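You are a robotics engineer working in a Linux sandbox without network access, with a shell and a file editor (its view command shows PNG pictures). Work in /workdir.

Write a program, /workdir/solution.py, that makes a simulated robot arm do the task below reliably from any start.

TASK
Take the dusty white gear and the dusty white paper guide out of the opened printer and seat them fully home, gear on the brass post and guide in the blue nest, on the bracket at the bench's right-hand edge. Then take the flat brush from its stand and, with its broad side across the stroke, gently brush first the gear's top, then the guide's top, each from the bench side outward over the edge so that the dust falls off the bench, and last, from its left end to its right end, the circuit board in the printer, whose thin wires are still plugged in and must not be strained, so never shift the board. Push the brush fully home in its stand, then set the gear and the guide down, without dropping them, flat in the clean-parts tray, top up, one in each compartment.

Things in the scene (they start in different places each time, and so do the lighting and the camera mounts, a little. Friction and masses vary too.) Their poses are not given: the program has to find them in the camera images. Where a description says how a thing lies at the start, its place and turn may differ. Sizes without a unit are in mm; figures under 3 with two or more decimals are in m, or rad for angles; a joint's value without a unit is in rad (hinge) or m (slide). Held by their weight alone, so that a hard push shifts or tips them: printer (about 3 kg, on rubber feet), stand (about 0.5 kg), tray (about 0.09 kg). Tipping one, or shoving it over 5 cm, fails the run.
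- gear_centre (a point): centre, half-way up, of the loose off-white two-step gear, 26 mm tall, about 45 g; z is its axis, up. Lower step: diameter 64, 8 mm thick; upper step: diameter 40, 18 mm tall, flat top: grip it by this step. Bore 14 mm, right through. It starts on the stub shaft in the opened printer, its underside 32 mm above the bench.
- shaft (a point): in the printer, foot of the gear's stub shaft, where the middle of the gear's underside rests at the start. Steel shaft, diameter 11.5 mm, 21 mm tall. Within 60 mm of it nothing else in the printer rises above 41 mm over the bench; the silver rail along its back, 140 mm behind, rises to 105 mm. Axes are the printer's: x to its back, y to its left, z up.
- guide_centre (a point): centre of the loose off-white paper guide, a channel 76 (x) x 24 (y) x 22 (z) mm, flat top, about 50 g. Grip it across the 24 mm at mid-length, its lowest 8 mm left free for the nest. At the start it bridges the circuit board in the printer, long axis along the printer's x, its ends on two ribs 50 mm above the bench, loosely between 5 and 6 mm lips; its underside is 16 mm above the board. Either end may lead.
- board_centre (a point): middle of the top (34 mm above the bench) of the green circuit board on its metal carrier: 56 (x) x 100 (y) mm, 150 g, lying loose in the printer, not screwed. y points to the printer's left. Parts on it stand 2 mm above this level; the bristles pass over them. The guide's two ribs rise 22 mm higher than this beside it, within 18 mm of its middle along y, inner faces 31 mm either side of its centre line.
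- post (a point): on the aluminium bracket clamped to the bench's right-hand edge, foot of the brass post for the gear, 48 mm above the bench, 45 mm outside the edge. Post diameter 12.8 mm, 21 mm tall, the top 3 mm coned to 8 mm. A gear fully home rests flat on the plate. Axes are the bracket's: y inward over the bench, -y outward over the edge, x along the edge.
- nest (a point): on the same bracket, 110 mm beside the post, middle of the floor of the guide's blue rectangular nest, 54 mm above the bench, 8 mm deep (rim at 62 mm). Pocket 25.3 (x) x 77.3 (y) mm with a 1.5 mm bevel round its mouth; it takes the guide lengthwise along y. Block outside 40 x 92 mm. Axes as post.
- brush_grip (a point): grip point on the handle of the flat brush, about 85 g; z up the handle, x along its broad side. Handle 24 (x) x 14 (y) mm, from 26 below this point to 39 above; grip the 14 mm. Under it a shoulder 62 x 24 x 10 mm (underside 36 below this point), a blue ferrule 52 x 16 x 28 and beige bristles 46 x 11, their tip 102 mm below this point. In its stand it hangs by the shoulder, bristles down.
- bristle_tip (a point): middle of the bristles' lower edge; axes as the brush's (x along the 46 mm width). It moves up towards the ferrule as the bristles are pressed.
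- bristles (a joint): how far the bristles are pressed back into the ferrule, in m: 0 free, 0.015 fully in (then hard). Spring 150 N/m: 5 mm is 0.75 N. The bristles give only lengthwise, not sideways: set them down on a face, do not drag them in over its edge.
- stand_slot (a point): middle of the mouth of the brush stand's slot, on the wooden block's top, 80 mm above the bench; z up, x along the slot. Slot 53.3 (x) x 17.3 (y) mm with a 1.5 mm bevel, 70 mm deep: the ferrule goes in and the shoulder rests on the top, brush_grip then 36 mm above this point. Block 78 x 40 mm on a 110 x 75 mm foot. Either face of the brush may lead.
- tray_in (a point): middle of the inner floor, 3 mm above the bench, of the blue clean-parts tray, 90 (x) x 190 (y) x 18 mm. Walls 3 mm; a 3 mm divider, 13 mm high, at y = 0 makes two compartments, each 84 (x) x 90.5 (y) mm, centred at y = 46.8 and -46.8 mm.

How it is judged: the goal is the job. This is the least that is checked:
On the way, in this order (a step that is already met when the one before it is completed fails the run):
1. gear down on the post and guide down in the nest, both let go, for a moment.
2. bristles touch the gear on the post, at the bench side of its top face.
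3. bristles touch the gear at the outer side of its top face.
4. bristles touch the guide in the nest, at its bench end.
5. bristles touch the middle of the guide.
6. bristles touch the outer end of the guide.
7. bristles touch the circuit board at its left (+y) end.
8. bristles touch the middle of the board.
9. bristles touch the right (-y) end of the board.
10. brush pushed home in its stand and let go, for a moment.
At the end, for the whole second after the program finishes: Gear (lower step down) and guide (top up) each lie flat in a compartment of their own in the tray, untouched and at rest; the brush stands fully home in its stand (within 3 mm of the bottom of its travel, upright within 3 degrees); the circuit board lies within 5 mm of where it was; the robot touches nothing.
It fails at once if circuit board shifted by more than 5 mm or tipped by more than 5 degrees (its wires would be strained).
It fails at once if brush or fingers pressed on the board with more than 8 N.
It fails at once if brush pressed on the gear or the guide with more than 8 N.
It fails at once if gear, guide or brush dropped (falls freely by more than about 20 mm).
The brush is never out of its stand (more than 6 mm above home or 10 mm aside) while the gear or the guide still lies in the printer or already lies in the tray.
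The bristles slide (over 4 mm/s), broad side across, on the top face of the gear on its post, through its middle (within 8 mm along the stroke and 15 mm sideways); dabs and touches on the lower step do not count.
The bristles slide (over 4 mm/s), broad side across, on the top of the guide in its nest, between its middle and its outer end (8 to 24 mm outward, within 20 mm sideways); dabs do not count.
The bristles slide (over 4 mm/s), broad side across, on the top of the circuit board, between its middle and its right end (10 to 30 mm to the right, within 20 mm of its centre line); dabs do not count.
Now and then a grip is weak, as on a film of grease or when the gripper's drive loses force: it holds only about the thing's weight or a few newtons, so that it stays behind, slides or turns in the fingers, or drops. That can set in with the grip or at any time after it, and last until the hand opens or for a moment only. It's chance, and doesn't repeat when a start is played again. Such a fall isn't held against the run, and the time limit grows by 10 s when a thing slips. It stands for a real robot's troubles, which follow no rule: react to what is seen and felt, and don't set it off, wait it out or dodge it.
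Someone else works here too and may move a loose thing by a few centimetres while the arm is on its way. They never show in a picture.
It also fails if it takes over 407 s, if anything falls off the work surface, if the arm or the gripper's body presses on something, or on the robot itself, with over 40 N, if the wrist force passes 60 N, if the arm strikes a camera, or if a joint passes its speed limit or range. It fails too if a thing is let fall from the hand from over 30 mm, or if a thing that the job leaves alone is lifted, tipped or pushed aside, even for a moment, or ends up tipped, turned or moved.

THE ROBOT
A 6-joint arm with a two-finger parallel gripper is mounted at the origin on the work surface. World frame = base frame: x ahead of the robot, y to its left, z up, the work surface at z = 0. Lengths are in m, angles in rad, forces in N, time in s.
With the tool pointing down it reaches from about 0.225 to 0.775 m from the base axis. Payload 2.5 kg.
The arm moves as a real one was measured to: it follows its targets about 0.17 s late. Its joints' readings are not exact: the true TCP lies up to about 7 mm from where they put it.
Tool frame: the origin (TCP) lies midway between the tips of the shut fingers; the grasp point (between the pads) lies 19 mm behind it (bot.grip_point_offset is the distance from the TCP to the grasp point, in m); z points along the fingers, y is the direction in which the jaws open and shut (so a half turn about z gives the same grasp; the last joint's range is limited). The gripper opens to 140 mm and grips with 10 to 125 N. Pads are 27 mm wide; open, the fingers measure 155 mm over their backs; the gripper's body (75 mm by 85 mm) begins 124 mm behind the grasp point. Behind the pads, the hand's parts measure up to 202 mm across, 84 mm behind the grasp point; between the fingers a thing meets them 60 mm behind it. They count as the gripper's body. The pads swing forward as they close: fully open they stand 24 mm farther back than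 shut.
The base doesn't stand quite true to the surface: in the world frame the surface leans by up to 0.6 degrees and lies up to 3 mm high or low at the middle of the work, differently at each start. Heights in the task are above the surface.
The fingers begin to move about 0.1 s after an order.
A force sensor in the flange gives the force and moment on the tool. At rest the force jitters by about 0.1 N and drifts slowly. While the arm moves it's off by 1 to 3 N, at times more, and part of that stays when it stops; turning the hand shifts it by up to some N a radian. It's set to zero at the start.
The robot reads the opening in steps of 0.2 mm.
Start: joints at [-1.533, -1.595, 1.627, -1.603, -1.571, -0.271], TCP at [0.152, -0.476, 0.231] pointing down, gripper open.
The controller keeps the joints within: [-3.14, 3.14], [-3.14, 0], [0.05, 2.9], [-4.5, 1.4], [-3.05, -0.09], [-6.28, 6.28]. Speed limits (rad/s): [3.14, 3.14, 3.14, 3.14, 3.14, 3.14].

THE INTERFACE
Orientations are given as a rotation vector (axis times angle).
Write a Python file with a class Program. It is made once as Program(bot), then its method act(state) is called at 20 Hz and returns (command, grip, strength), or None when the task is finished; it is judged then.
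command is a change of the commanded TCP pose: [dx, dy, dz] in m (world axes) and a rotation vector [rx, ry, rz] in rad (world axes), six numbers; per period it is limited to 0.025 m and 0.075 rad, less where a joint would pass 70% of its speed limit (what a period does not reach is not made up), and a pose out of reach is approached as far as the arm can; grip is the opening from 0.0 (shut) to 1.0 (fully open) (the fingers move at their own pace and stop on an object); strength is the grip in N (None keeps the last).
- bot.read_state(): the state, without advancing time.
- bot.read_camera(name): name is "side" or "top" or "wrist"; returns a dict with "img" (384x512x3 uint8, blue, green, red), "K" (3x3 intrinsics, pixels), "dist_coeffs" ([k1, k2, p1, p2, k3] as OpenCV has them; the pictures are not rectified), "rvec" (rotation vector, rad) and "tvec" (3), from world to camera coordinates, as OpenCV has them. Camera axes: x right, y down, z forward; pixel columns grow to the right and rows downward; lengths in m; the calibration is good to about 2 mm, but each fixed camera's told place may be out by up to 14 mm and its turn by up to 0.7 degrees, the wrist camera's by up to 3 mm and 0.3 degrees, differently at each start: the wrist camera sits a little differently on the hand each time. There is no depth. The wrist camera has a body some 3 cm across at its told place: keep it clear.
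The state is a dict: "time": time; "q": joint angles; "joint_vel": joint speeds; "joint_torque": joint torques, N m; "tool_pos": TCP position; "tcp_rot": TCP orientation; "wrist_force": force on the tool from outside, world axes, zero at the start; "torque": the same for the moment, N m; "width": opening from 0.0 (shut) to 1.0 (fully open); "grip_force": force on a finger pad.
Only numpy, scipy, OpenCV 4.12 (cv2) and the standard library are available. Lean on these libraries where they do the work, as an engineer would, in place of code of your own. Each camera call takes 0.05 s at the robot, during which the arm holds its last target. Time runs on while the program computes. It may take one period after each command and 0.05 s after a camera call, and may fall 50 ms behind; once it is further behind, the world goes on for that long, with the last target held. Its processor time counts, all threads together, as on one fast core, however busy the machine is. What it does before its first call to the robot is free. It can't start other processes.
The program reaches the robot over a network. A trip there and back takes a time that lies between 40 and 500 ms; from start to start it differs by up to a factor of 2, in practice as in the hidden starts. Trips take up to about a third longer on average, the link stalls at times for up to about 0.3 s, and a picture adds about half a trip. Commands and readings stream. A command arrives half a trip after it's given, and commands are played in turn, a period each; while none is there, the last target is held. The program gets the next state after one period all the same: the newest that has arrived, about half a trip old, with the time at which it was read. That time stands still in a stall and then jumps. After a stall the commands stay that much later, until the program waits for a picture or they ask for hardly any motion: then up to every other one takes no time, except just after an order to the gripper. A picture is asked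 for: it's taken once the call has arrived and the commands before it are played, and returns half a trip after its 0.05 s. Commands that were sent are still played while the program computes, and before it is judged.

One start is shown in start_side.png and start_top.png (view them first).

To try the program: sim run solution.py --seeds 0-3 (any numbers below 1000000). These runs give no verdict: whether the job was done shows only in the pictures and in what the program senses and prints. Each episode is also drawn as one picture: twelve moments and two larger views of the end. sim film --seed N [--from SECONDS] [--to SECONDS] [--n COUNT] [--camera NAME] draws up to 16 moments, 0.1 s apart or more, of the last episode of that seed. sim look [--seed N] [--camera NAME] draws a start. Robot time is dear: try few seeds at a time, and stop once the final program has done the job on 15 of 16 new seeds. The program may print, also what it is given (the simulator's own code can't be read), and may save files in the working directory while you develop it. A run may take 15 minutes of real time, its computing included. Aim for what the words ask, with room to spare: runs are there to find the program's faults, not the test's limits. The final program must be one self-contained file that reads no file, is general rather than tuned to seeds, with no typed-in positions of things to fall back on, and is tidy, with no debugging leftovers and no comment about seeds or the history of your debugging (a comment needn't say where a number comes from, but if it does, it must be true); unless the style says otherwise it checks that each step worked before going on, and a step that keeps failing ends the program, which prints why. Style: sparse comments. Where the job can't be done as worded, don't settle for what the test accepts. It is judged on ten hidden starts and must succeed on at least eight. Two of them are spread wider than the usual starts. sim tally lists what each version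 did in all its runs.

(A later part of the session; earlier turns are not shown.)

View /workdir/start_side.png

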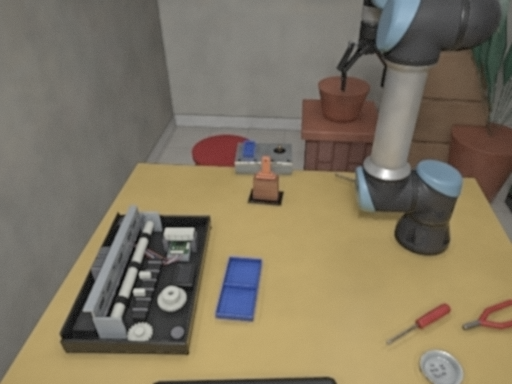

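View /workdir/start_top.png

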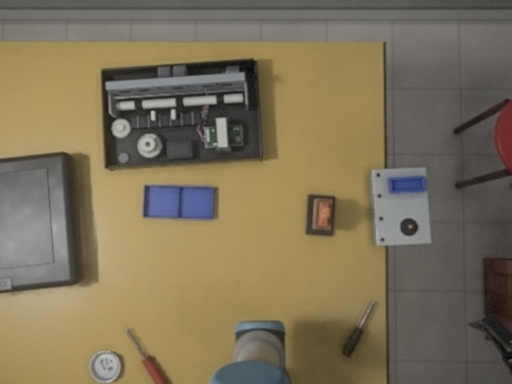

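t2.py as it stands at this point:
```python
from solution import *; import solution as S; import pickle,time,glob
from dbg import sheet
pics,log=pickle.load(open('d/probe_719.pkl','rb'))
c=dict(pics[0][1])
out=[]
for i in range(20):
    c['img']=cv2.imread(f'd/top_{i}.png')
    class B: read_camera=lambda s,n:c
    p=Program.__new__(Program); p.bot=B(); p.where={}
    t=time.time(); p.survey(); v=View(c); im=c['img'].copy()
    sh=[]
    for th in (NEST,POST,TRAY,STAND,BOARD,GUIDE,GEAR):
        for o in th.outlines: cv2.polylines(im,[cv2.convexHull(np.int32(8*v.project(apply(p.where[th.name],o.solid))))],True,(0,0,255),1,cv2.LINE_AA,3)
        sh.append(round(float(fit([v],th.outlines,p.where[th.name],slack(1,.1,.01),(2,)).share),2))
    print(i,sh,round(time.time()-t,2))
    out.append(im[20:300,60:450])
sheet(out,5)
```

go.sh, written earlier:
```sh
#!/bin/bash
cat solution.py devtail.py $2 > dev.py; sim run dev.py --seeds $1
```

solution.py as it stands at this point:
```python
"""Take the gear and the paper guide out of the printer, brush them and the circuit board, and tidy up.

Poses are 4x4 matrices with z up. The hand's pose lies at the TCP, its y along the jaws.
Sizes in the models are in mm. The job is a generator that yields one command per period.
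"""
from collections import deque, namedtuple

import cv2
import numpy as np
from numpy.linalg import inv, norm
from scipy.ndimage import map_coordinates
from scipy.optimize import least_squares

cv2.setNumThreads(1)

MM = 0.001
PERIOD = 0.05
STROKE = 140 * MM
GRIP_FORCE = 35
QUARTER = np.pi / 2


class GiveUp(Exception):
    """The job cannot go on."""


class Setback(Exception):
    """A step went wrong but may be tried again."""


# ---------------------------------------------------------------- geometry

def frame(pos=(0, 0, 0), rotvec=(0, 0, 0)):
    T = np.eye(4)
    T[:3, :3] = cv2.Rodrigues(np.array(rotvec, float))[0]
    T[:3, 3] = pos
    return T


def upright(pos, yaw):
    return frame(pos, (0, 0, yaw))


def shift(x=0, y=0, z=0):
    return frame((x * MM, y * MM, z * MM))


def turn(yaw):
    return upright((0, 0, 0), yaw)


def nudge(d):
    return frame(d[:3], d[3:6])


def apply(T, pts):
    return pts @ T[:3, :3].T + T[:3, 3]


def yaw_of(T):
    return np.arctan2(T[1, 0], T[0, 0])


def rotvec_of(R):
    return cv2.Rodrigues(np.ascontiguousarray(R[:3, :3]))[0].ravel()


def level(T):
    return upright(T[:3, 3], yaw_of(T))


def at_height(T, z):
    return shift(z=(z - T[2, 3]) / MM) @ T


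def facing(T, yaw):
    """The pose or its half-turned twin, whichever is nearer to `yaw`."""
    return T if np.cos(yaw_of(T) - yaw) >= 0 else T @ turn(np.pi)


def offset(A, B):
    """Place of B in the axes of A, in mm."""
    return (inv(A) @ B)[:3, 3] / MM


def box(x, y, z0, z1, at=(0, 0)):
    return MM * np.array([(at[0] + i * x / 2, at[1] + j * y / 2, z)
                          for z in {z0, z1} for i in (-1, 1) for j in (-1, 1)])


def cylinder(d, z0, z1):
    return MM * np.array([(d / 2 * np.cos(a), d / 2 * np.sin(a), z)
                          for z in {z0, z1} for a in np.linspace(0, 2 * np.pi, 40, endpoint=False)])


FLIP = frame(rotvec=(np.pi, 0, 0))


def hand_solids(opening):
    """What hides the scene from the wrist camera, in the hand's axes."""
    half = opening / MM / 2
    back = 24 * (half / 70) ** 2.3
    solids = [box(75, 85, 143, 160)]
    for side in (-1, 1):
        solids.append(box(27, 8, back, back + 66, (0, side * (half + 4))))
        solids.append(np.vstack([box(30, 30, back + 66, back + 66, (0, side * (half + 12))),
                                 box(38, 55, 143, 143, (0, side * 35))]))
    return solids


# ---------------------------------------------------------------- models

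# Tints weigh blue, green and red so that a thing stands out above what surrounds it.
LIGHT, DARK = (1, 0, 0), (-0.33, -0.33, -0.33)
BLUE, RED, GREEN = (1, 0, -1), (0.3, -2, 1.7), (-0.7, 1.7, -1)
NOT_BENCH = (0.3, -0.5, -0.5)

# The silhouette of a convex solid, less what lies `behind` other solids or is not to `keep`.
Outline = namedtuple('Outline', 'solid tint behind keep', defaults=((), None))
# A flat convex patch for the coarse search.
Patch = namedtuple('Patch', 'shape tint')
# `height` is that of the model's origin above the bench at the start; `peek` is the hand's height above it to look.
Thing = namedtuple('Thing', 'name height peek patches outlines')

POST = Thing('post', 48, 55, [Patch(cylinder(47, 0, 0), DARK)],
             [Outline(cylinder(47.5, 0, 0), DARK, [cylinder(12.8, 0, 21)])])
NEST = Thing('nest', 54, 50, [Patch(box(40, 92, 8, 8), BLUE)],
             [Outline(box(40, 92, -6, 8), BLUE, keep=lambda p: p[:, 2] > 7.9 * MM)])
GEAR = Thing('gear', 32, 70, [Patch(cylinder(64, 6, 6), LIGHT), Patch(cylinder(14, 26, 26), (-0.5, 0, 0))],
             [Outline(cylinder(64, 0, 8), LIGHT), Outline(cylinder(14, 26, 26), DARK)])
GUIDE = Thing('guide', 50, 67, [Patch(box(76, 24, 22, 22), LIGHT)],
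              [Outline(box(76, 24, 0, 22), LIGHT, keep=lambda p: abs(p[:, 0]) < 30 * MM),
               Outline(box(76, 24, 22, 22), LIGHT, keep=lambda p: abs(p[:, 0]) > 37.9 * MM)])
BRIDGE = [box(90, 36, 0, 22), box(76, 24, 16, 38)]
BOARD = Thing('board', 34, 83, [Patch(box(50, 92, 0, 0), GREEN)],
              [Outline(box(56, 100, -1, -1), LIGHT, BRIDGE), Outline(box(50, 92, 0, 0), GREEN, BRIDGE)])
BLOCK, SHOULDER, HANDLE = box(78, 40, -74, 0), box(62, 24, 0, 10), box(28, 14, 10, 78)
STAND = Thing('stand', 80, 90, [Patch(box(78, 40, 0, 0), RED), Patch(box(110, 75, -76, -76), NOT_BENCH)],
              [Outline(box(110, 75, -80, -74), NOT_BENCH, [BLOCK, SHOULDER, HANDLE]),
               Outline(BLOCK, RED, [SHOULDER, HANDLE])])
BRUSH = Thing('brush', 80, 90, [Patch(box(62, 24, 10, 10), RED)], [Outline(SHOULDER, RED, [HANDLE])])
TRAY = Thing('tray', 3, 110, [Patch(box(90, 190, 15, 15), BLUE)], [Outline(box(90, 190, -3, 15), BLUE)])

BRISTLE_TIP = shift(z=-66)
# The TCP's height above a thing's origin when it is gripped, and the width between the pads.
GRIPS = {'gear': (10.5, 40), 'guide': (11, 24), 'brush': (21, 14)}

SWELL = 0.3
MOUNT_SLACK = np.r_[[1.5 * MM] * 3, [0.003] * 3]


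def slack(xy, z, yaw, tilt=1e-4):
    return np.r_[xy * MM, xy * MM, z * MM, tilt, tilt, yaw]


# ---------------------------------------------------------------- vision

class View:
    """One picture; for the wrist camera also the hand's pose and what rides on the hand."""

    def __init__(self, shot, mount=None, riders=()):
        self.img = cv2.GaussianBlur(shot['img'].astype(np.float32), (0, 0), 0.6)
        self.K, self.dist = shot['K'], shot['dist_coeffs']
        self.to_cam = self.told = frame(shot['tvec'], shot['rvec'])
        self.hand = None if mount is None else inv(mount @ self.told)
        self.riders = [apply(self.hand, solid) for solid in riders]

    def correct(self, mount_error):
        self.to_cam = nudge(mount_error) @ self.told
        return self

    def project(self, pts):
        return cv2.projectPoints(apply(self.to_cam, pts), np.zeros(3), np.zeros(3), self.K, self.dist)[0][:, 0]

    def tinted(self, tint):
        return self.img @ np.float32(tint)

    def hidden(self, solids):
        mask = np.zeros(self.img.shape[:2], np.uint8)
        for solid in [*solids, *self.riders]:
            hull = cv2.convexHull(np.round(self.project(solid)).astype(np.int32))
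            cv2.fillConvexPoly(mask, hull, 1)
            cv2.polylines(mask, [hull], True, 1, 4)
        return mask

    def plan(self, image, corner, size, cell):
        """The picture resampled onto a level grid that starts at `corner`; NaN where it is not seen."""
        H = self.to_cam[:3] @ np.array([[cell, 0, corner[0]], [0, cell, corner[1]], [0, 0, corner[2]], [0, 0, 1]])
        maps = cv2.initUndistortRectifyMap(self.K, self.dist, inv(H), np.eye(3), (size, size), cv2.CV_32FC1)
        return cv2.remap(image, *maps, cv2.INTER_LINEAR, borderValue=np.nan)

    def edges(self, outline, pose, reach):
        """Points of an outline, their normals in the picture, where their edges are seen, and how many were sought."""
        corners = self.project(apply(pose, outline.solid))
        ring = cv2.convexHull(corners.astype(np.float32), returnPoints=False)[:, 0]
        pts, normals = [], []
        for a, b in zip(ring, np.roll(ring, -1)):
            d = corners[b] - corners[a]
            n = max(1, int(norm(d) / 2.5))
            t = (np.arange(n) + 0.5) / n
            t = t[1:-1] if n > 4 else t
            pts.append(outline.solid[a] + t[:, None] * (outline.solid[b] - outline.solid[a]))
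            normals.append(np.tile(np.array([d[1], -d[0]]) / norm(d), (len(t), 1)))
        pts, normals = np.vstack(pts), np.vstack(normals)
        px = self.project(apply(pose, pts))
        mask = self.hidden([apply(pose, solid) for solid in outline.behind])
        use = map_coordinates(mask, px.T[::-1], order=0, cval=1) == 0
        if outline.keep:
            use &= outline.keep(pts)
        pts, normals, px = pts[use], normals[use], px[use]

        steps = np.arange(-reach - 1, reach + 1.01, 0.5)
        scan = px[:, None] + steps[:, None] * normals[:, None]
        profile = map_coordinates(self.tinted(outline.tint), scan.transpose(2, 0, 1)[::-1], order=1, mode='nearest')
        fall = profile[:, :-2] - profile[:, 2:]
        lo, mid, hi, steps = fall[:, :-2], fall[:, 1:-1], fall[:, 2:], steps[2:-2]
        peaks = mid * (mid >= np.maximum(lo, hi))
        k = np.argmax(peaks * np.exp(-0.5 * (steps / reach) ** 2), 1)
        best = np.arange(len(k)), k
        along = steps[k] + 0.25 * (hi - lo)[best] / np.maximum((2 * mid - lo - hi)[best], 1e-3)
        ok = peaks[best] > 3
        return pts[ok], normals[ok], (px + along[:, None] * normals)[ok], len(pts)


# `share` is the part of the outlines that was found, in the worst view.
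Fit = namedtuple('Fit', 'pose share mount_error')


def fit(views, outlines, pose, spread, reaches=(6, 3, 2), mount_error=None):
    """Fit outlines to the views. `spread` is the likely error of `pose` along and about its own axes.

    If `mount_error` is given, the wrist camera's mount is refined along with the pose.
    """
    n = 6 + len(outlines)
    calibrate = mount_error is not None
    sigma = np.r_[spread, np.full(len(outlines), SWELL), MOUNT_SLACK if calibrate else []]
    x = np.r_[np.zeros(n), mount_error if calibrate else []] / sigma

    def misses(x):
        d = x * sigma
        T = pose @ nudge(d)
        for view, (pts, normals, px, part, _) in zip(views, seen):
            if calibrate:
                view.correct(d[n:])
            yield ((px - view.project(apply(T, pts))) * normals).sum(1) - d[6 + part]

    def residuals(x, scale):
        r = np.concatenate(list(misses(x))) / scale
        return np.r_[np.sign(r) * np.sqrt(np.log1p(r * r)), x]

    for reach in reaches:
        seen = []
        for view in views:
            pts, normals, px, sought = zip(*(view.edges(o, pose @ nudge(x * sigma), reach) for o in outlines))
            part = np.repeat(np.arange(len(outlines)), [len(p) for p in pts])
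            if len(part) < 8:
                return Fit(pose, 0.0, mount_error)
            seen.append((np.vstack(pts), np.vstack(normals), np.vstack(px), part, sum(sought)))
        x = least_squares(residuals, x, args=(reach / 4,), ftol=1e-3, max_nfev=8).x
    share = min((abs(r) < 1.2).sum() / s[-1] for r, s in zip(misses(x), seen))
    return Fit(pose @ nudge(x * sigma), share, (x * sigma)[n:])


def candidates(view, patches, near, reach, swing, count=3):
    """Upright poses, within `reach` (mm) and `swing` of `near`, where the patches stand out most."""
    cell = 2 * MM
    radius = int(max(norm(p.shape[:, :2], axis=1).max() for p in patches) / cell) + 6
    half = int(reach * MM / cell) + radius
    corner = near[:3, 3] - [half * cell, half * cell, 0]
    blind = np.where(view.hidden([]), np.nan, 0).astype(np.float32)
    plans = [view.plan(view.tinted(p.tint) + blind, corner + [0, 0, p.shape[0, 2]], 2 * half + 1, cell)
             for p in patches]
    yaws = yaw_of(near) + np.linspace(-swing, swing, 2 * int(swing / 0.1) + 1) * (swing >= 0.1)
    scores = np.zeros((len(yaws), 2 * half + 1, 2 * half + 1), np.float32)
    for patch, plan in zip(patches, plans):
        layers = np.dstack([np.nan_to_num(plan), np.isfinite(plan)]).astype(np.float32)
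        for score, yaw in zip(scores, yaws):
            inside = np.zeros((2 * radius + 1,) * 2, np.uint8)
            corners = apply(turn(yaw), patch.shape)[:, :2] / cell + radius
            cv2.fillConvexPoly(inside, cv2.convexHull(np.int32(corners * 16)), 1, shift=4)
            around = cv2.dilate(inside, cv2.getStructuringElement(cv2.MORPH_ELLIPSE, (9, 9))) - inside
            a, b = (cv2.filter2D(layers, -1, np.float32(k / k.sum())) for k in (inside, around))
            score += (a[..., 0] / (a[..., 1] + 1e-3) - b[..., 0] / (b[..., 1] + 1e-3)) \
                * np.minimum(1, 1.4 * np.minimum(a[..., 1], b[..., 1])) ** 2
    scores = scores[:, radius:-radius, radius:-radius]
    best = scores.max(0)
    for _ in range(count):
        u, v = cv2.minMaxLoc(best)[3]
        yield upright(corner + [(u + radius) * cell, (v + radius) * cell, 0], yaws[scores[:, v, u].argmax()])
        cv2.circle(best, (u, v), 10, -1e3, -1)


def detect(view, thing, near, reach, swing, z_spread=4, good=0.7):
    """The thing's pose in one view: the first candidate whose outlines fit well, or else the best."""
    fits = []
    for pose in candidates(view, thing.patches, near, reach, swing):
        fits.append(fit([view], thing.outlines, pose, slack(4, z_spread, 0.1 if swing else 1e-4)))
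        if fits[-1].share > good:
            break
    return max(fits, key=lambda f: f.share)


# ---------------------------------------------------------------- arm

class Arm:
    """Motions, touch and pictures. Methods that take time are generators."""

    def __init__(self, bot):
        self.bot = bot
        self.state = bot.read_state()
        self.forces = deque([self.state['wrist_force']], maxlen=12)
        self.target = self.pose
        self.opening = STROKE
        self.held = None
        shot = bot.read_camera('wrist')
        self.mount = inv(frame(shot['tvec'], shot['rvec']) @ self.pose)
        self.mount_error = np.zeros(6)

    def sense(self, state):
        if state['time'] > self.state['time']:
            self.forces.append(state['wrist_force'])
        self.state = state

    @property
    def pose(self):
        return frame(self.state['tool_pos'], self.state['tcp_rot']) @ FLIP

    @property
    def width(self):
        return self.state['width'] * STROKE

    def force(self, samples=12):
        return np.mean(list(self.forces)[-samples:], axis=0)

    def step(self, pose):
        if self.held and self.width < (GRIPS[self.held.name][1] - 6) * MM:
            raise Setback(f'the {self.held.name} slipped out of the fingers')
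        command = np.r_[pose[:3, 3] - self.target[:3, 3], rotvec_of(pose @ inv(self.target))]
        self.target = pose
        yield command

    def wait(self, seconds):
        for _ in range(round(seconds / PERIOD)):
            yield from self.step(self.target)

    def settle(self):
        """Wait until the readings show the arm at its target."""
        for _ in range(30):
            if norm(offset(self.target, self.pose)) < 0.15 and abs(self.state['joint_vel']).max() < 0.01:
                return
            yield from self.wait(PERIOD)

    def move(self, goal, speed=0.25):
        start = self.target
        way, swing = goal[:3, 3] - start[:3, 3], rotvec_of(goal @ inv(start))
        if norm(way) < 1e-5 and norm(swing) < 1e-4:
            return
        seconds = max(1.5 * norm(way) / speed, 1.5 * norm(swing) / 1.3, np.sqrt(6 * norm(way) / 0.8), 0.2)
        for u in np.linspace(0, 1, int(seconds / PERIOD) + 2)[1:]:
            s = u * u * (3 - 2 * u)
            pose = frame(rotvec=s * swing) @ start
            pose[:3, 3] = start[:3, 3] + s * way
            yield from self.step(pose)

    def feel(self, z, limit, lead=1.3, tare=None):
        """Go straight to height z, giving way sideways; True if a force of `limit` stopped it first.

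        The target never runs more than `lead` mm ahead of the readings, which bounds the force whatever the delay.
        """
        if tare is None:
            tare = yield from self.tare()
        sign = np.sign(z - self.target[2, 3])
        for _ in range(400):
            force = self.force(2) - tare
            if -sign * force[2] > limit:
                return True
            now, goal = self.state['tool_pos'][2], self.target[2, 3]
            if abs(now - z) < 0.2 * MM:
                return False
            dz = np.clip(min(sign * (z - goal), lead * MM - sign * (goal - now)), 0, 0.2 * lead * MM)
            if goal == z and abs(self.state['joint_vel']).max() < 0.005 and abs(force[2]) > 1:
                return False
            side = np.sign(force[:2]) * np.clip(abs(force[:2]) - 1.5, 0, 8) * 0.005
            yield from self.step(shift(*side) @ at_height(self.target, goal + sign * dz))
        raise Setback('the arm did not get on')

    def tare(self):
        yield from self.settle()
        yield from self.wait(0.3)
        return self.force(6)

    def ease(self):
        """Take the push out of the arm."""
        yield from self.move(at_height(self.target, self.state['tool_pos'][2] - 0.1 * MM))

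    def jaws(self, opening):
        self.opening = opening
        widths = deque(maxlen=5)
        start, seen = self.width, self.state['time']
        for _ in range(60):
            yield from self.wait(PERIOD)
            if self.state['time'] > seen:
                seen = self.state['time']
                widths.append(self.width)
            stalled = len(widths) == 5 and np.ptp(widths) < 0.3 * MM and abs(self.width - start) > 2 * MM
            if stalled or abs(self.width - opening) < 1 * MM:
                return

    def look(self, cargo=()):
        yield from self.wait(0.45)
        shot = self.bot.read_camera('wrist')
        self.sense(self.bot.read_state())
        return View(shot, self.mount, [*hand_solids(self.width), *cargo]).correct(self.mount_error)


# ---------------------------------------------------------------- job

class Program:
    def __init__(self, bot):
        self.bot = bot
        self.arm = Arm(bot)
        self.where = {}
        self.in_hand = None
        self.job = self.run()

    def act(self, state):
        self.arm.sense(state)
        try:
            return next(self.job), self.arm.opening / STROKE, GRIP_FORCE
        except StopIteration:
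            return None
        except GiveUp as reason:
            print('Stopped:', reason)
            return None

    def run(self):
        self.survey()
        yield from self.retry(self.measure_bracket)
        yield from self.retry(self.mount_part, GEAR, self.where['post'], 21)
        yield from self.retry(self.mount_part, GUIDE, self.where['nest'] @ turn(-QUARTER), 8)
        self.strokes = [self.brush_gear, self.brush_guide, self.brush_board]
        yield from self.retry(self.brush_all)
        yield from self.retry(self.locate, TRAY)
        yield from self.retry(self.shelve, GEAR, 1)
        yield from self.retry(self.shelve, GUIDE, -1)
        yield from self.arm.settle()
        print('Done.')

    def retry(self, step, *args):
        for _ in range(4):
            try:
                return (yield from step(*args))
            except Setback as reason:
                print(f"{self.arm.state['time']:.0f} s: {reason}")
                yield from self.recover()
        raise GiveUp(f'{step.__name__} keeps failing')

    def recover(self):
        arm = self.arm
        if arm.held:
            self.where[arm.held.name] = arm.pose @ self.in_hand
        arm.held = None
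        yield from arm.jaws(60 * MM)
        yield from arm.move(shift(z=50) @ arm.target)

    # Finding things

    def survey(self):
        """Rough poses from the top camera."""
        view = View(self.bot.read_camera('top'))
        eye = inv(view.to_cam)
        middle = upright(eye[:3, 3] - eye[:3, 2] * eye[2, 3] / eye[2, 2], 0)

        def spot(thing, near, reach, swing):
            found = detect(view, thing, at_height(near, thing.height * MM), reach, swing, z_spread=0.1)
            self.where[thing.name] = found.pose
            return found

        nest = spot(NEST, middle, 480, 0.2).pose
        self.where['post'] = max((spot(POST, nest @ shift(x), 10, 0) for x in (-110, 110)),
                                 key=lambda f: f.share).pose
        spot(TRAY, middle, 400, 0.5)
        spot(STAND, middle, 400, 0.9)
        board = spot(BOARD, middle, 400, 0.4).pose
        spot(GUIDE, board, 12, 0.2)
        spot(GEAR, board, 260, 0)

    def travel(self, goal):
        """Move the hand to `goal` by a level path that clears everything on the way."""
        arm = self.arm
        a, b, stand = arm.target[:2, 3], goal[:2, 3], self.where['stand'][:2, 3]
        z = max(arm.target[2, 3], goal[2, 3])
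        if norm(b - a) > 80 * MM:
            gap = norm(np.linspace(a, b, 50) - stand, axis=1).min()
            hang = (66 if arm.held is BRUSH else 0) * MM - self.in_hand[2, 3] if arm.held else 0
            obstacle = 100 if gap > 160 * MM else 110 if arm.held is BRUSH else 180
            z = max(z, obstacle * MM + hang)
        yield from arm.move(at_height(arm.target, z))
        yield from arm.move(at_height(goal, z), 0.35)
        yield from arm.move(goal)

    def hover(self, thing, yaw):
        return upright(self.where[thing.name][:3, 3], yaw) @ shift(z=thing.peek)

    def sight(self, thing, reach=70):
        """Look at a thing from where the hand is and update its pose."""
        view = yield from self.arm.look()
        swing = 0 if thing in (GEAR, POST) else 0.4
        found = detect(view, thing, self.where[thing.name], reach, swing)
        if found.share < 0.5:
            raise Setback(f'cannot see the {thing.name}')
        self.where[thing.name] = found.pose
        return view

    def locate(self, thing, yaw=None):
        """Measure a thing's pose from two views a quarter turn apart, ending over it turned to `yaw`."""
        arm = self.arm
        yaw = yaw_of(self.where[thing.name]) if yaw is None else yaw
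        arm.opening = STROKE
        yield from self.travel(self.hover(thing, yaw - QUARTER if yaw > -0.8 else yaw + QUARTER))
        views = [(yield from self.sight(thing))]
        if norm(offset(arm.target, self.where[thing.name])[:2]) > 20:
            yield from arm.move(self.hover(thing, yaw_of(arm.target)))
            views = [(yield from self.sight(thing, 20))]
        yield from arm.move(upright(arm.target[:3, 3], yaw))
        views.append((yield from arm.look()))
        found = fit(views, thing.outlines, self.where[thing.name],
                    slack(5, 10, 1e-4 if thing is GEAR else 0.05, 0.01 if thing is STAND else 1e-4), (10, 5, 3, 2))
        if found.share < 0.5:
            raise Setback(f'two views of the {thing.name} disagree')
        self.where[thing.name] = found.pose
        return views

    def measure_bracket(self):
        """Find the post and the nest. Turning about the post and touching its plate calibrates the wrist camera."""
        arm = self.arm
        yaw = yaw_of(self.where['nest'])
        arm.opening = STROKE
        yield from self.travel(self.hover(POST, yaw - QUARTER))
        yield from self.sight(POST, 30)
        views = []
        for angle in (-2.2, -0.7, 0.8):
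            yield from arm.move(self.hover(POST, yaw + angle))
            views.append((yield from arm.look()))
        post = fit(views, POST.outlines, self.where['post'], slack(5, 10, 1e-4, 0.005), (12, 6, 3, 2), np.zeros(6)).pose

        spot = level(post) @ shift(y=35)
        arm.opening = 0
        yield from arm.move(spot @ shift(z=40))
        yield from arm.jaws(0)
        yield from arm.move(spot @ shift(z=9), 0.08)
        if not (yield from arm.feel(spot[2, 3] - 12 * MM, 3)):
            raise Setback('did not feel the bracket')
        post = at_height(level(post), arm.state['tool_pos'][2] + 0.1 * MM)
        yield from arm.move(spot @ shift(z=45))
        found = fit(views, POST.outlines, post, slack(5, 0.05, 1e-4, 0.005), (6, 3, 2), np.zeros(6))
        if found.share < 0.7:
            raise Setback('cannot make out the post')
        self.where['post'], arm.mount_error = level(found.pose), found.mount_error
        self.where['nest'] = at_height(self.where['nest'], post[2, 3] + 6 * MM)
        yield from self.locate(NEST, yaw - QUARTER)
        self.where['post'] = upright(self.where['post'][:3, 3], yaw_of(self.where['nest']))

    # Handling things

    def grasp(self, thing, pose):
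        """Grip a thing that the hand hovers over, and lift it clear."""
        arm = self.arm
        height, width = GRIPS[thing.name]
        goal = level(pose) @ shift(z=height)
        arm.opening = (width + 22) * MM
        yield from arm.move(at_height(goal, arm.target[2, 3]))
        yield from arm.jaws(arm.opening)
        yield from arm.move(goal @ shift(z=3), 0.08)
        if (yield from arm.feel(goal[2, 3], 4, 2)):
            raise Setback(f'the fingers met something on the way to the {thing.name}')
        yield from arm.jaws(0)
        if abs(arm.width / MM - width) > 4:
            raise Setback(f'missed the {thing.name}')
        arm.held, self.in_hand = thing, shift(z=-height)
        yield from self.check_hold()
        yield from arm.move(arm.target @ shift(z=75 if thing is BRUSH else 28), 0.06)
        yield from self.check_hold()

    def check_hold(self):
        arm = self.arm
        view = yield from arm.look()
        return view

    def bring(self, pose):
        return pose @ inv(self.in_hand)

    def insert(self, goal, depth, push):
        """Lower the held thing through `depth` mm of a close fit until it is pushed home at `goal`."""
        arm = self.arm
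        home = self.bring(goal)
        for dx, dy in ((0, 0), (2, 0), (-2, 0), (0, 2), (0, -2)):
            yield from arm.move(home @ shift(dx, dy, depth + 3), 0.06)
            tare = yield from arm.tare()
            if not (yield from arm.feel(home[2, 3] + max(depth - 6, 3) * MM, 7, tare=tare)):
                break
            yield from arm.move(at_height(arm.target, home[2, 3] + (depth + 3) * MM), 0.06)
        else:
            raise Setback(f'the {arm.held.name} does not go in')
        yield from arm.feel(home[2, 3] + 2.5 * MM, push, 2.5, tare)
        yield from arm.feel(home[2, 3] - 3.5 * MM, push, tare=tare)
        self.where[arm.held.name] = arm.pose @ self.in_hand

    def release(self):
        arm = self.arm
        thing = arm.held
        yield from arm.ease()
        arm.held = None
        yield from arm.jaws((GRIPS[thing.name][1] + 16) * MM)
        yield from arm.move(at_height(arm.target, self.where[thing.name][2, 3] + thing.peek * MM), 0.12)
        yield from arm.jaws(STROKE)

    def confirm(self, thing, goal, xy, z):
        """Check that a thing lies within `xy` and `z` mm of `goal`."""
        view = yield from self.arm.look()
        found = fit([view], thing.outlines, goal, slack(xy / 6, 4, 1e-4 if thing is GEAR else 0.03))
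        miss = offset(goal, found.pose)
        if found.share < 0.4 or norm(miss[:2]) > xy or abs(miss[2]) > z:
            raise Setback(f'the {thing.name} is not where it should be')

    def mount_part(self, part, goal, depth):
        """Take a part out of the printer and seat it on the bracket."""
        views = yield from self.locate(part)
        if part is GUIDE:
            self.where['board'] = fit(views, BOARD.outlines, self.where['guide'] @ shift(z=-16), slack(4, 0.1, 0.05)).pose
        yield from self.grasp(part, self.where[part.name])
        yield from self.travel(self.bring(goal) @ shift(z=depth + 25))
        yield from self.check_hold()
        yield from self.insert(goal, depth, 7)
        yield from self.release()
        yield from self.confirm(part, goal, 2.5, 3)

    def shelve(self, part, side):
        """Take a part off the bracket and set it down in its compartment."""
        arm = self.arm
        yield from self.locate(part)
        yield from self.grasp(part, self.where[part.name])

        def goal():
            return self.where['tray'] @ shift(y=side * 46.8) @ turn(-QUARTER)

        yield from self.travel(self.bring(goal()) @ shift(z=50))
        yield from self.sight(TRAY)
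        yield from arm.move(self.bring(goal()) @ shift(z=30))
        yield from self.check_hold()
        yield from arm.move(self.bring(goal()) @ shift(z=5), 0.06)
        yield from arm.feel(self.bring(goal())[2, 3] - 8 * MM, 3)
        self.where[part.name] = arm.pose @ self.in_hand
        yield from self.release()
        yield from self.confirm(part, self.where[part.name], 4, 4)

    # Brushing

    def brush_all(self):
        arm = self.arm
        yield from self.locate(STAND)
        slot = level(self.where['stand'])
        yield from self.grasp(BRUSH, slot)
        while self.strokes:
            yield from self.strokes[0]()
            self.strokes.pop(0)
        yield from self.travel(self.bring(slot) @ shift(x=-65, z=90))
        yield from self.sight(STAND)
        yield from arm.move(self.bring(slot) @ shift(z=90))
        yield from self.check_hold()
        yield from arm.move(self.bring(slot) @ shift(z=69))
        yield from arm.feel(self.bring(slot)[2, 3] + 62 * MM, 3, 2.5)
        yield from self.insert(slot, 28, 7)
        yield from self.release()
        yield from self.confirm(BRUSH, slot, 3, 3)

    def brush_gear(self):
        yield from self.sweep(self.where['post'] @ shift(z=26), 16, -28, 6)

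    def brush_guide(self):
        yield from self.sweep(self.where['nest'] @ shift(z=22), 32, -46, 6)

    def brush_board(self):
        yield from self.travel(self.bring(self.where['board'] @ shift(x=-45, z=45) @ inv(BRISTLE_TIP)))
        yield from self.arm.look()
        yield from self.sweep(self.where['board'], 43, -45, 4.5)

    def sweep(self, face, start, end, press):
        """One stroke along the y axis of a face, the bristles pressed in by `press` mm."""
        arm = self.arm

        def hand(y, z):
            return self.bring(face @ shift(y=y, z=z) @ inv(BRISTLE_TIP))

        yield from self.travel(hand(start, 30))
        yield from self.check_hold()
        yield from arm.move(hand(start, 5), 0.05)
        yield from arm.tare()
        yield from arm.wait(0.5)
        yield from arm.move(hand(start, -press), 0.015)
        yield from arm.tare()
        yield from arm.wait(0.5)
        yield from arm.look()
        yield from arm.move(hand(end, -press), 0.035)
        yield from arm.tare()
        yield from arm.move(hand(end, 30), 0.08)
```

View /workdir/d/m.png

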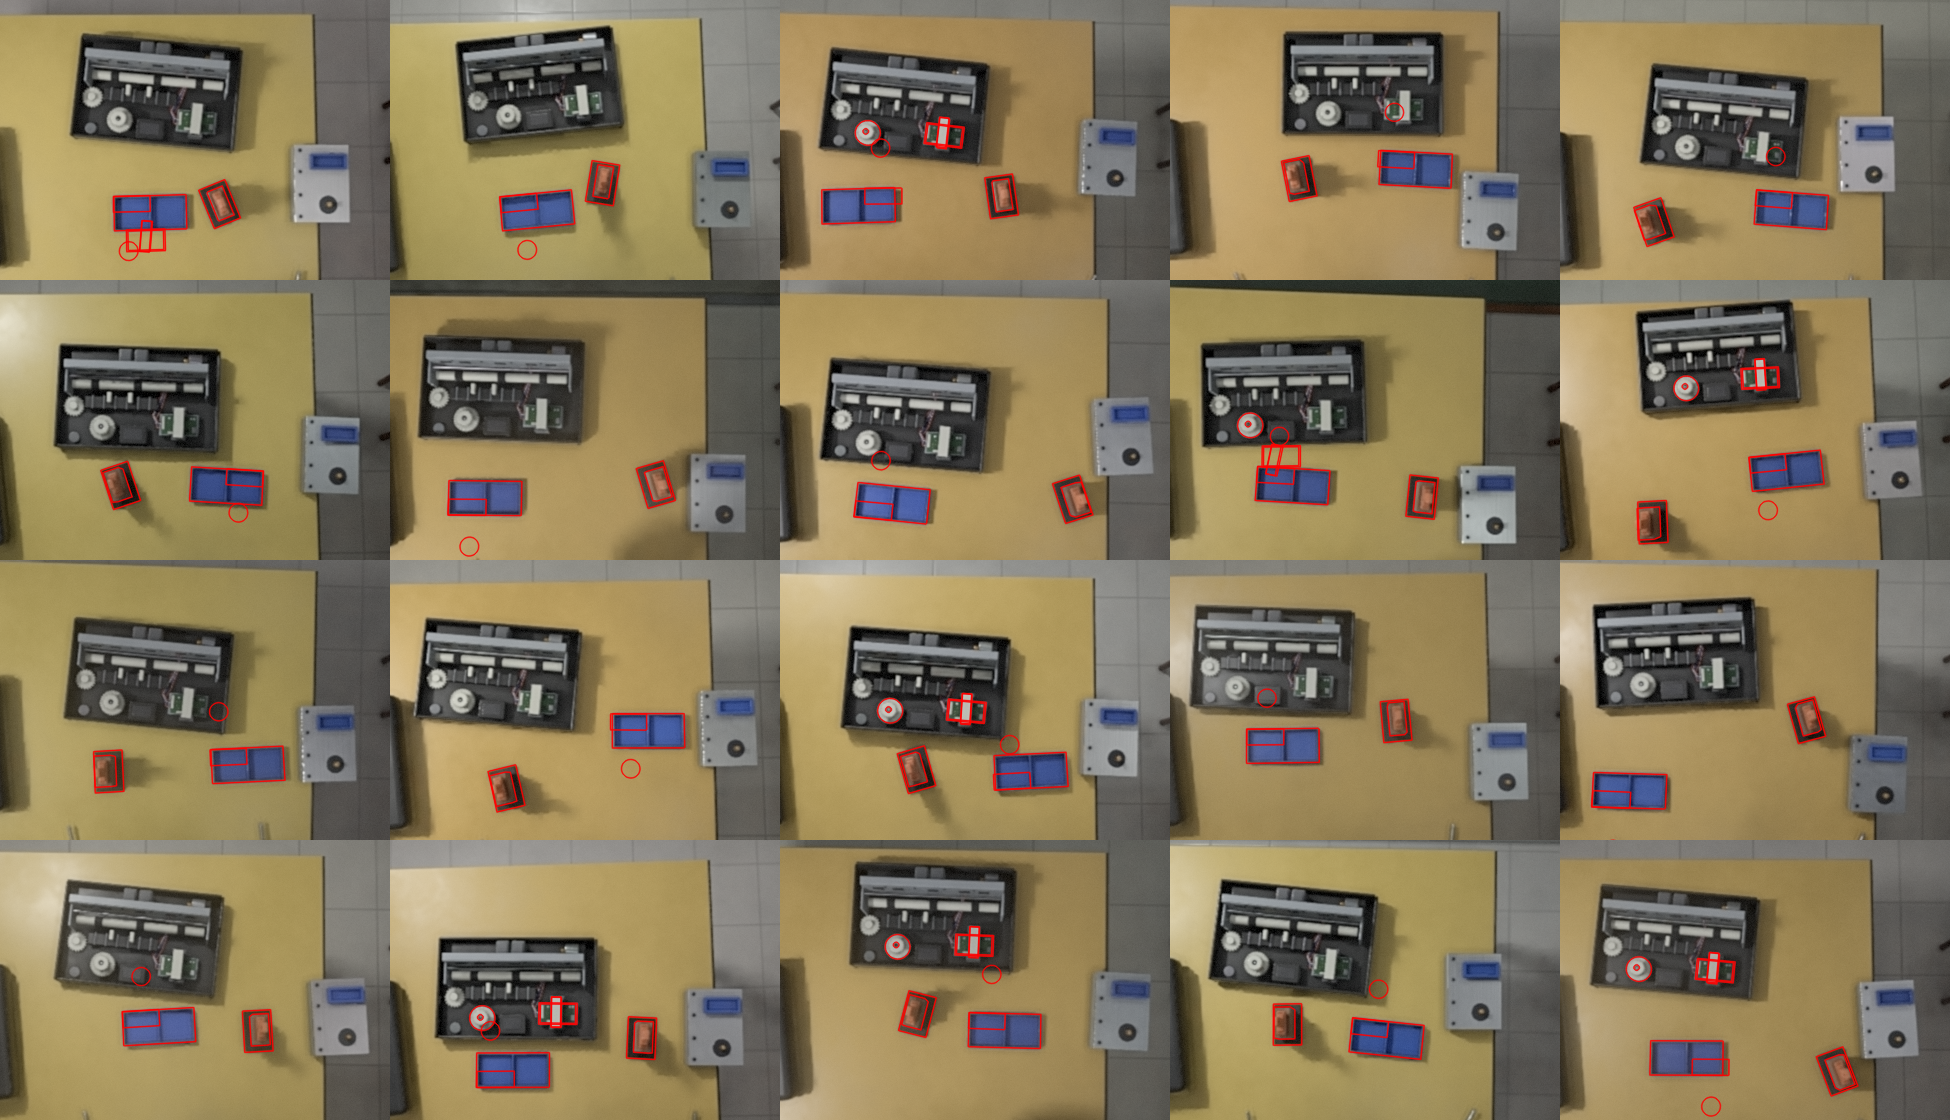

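```bash
cd /workdir; python3 - <<'E'
s=open('solution.py').read()
a=s.index('# Tints weigh'); b=s.index('# The silhouette')
s=s[:a]+'''# Tints: mixes of blue, green and red in which a thing stands out above what surrounds it.
def light(b, g, r):
    return b


def dark(b, g, r):
    return -(b + g + r) / 3


def hole(b, g, r):
    return -b / 2


def blue(b, g, r):
    return b - r


def red(b, g, r):
    return 0.3 * b - 2 * g + 1.7 * r


def green(b, g, r):
    return 6 * np.maximum(g - np.maximum(b, r), 0)


def not_bench(b, g, r):
    return 0.3 * b - 0.5 * (g + r)


'''+s[b:]
s=s.replace('(-0.5, 0, 0)','hole')
for n in 'LIGHT DARK BLUE RED GREEN NOT_BENCH'.split():
    import re
    s=re.sub(r'\b'+n+r'\b',n.lower(),s)
s=s.replace("        return self.img @ np.float32(tint)\n","        return tint(*self.channels)\n")
s=s.replace("self.img = cv2.GaussianBlur(shot['img'].astype(np.float32), (0, 0), 0.6)","self.channels = cv2.split(cv2.GaussianBlur(shot['img'].astype(np.float32), (0, 0), 0.6))")
s=s.replace("np.zeros(self.img.shape[:2], np.uint8)","np.zeros(self.channels[0].shape, np.uint8)")
s=s.replace("self.riders","self.screens")
s=s.replace('''        nest = spot(NEST, middle, 480, 0.2).pose
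''','''        view.screens.append(apply(spot(TRAY, middle, 400, 0.5).pose, TRAY.outlines[0].solid))
        nest = spot(NEST, middle, 480, 0.2).pose
''').replace("        spot(TRAY, middle, 400, 0.5)\n","")
open('solution.py','w').write(s)
E
python3 t2.py
```

View /workdir/d/m.png

```text
0 [1.0, 1.0, 0.99, 0.84, 0.86, 1.0, 1.0] 3.34
1 [1.0, 1.0, 0.97, 0.87, 0.83, 1.0, 1.0] 3.02
2 [1.0, 1.0, 1.0, 0.91, 0.83, 1.0, 1.0] 3.07
3 [1.0, 1.0, 1.0, 0.78, 0.88, 1.0, 1.0] 3.17
4 [1.0, 1.0, 1.0, 0.93, 0.81, 1.0, 1.0] 3.06
5 [1.0, 1.0, 1.0, 0.83, 0.88, 1.0, 1.0] 3.31
6 [1.0, 1.0, 1.0, 0.84, 0.85, 1.0, 1.0] 3.28
7 [1.0, 1.0, 1.0, 0.9, 0.88, 1.0, 1.0] 3.24
8 [1.0, 1.0, 0.99, 0.89, 0.68, 1.0, 1.0] 3.3
9 [0.88, 0.0, 0.99, 0.91, 0.72, 1.0, 1.0] 3.14
10 [1.0, 1.0, 0.99, 0.82, 0.85, 1.0, 1.0] 3.31
11 [1.0, 1.0, 0.99, 0.89, 0.92, 1.0, 1.0] 3.4
12 [1.0, 1.0, 0.97, 0.95, 0.8, 1.0, 1.0] 3.47
13 [1.0, 1.0, 0.99, 0.7, 0.92, 1.0, 1.0] 3.28
14 [1.0, 1.0, 1.0, 0.81, 0.78, 1.0, 1.0] 3.32
15 [1.0, 1.0, 1.0, 0.9, 0.76, 1.0, 1.0] 3.22
16 [1.0, 1.0, 0.99, 0.96, 0.9, 1.0, 1.0] 3.42
17 [1.0, 1.0, 0.99, 0.79, 0.88, 1.0, 1.0] 3.38
18 [1.0, 1.0, 1.0, 0.88, 0.88, 1.0, 1.0] 3.27
19 [1.0, 1.0, 0.99, 0.9, 0.9, 1.0, 1.0] 3.39
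```

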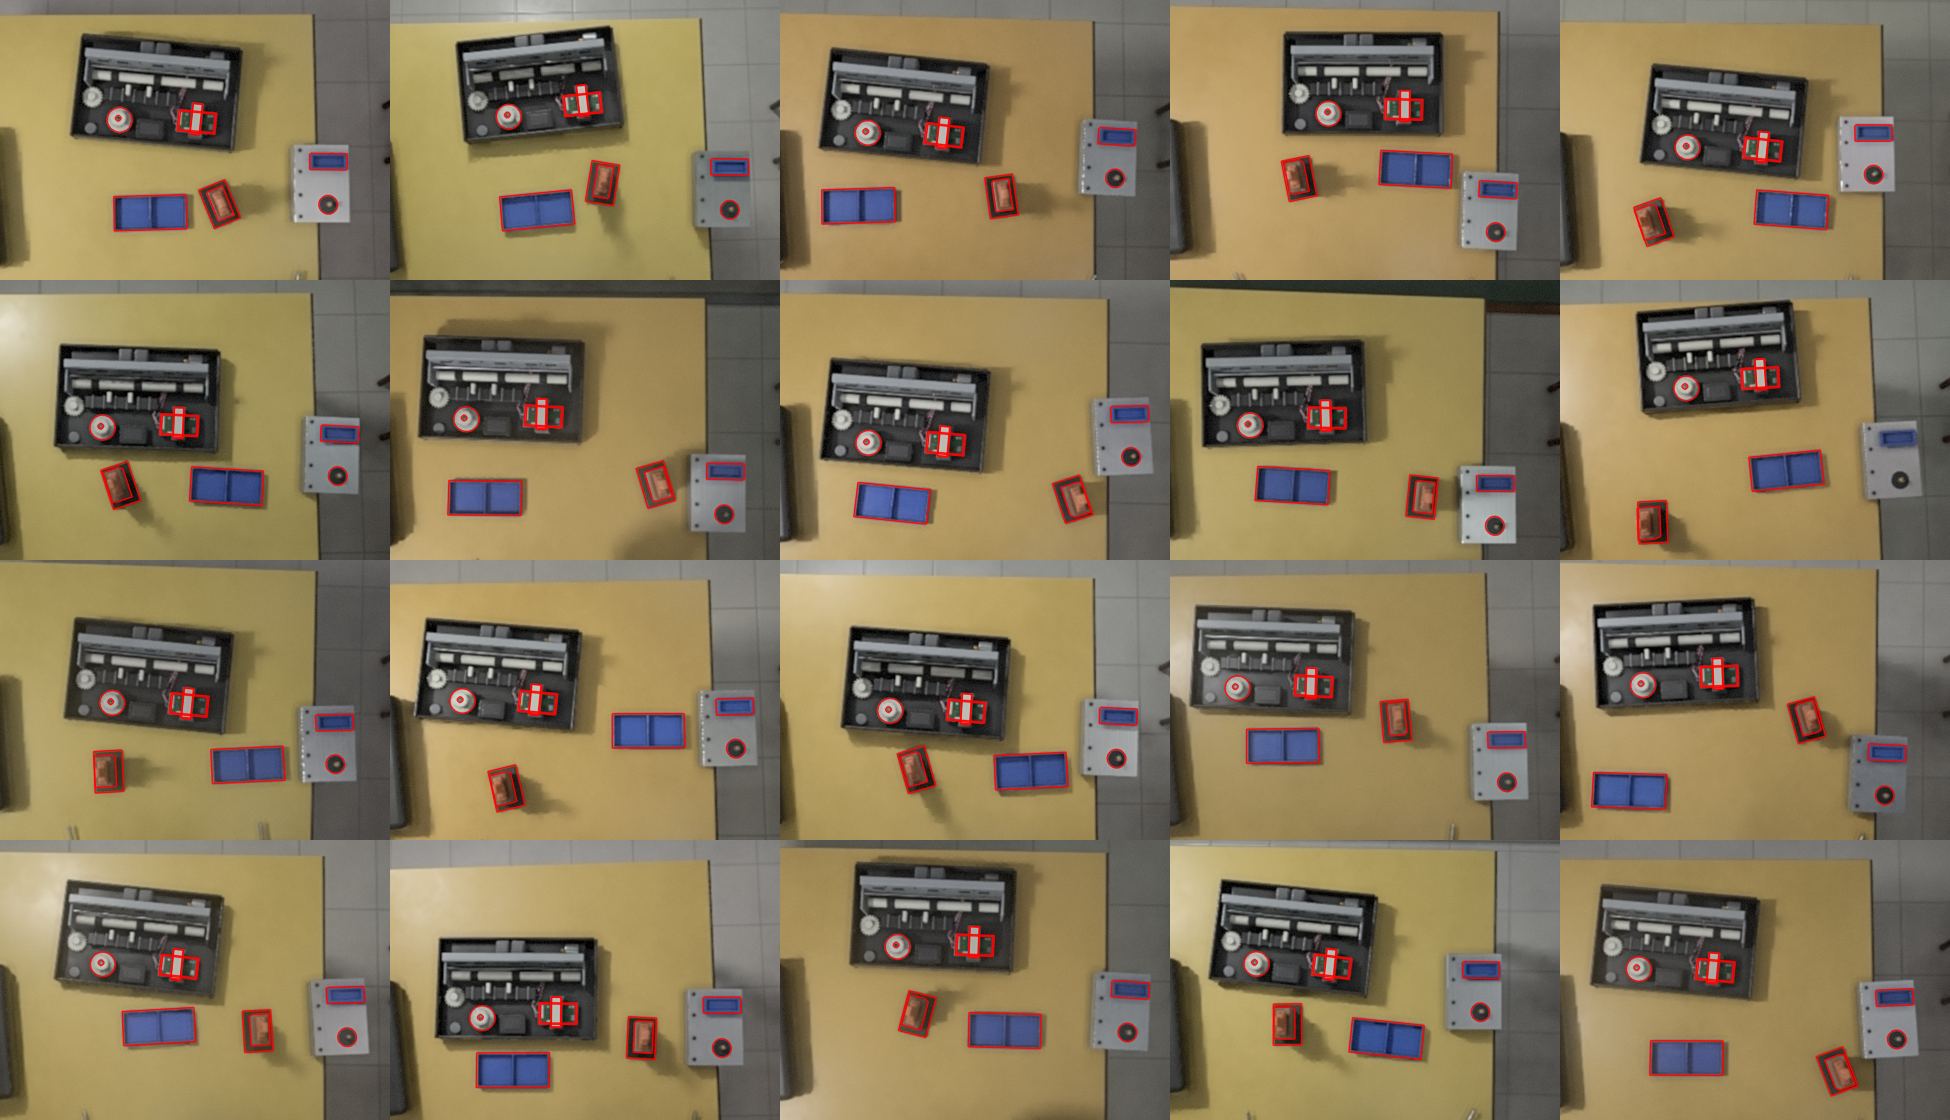

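```bash
cd /workdir; python3 - <<'E'
s=open('solution.py').read()
s=s.replace('''def cylinder(d, z0, z1):
    return MM * np.array([(d / 2 * np.cos(a), d / 2 * np.sin(a), z)''','''def cylinder(d, z0, z1, x=0):
    return MM * np.array([(x + d / 2 * np.cos(a), d / 2 * np.sin(a), z)''')
s=s.replace('''GEAR = Thing(''','''BRACKET = Thing('bracket', 48, 0, [Patch(box(40, 92, 14, 14, (55, 0)), blue), Patch(cylinder(47, 0, 0, -55), dark)],
                [Outline(box(40, 92, 0, 14, (55, 0)), blue), Outline(cylinder(47.5, 0, 0, -55), dark)])
GEAR = Thing(''')
a=s.index("        def spot(thing"); b=s.index("    def travel")
s=s[:a]+'''        def spot(thing, near, reach, swing, turns=(0,)):
            near = at_height(near, thing.height * MM)
            found = max((detect(view, thing, near @ turn(t), reach, swing, 0.1) for t in turns), key=lambda f: f.share)
            if found.share < 0.45:
                raise Setback(f'the top camera does not show the {thing.name}')
            self.where[thing.name] = found.pose
            return found.pose

        view.screens.append(apply(spot(TRAY, middle, 380, 0.5), TRAY.outlines[0].solid))
        bracket = spot(BRACKET, middle @ shift(y=-300), 260, 0.11, (0, np.pi))
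        self.where['post'] = facing(bracket @ shift(x=-55), 0)
        self.where['nest'] = facing(bracket @ shift(x=55, z=6), 0)
        spot(STAND, middle, 380, 0.9)
        board = spot(BOARD, middle, 380, 0.4)
        spot(GUIDE, board, 12, 0.2)
        spot(GEAR, board, 260, 0)

'''+s[b:]
s=s.replace('''        view = View(self.bot.read_camera('top'))
''','''        yield from self.arm.wait(PERIOD)
        view = View(self.bot.read_camera('top'))
''').replace("        self.survey()\n","        yield from self.retry(self.survey)\n")
open('solution.py','w').write(s)
E
sed -i 's/p.survey();/p.arm=type("A",(),dict(wait=lambda s,t:[]))(); list(p.survey());/' t2.py; python3 t2.py; ./go.sh 0
```

```text
0 [1.0, 1.0, 0.99, 0.84, 0.86, 1.0, 1.0] 3.45
1 [1.0, 1.0, 0.97, 0.87, 0.83, 1.0, 1.0] 3.38
2 [1.0, 1.0, 1.0, 0.91, 0.83, 1.0, 1.0] 3.19
3 [1.0, 1.0, 1.0, 0.78, 0.88, 1.0, 1.0] 3.27
4 [1.0, 1.0, 1.0, 0.93, 0.81, 1.0, 1.0] 3.37
5 [1.0, 1.0, 1.0, 0.83, 0.88, 1.0, 1.0] 3.12
6 [1.0, 1.0, 1.0, 0.84, 0.85, 1.0, 1.0] 3.18
7 [1.0, 1.0, 1.0, 0.9, 0.88, 1.0, 1.0] 3.51
8 [1.0, 1.0, 0.99, 0.89, 0.68, 1.0, 1.0] 3.28
9 [1.0, 1.0, 0.99, 0.91, 0.72, 1.0, 1.0] 3.35
10 [1.0, 1.0, 0.99, 0.82, 0.85, 1.0, 1.0] 3.32
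11 [1.0, 1.0, 0.99, 0.89, 0.92, 1.0, 1.0] 3.14
12 [1.0, 1.0, 0.97, 0.95, 0.8, 1.0, 1.0] 3.11
13 [1.0, 1.0, 0.99, 0.7, 0.92, 1.0, 1.0] 3.29
14 [1.0, 1.0, 1.0, 0.81, 0.78, 1.0, 1.0] 3.13
15 [1.0, 1.0, 1.0, 0.9, 0.76, 1.0, 1.0] 3.26
16 [1.0, 1.0, 0.99, 0.96, 0.9, 1.0, 1.0] 3.34
17 [1.0, 1.0, 0.99, 0.79, 0.88, 1.0, 1.0] 3.27
18 [1.0, 1.0, 1.0, 0.88, 0.88, 1.0, 1.0] 2.98
19 [1.0, 1.0, 0.99, 0.9, 0.9, 1.0, 1.0] 3.07
seed 0: ran (97.83 s, 3.08 s of it while the program computed)
  peaks (forces smoothed over 0.04 s; joint_speed as a share of its limit): {'wrist_N': 22.09, 'joint_speed': 0.58}
  printed:
    71 s: two views of the guide disagree
    79 s: two views of the guide disagree
    87 s: two views of the guide disagree
    95 s: two views of the guide disagree
    Stopped: mount_part keeps failing
    d/log_98134.pkl
seed 0 drawn, picture: /workdir/pics/film_4_0.png
1 run
```

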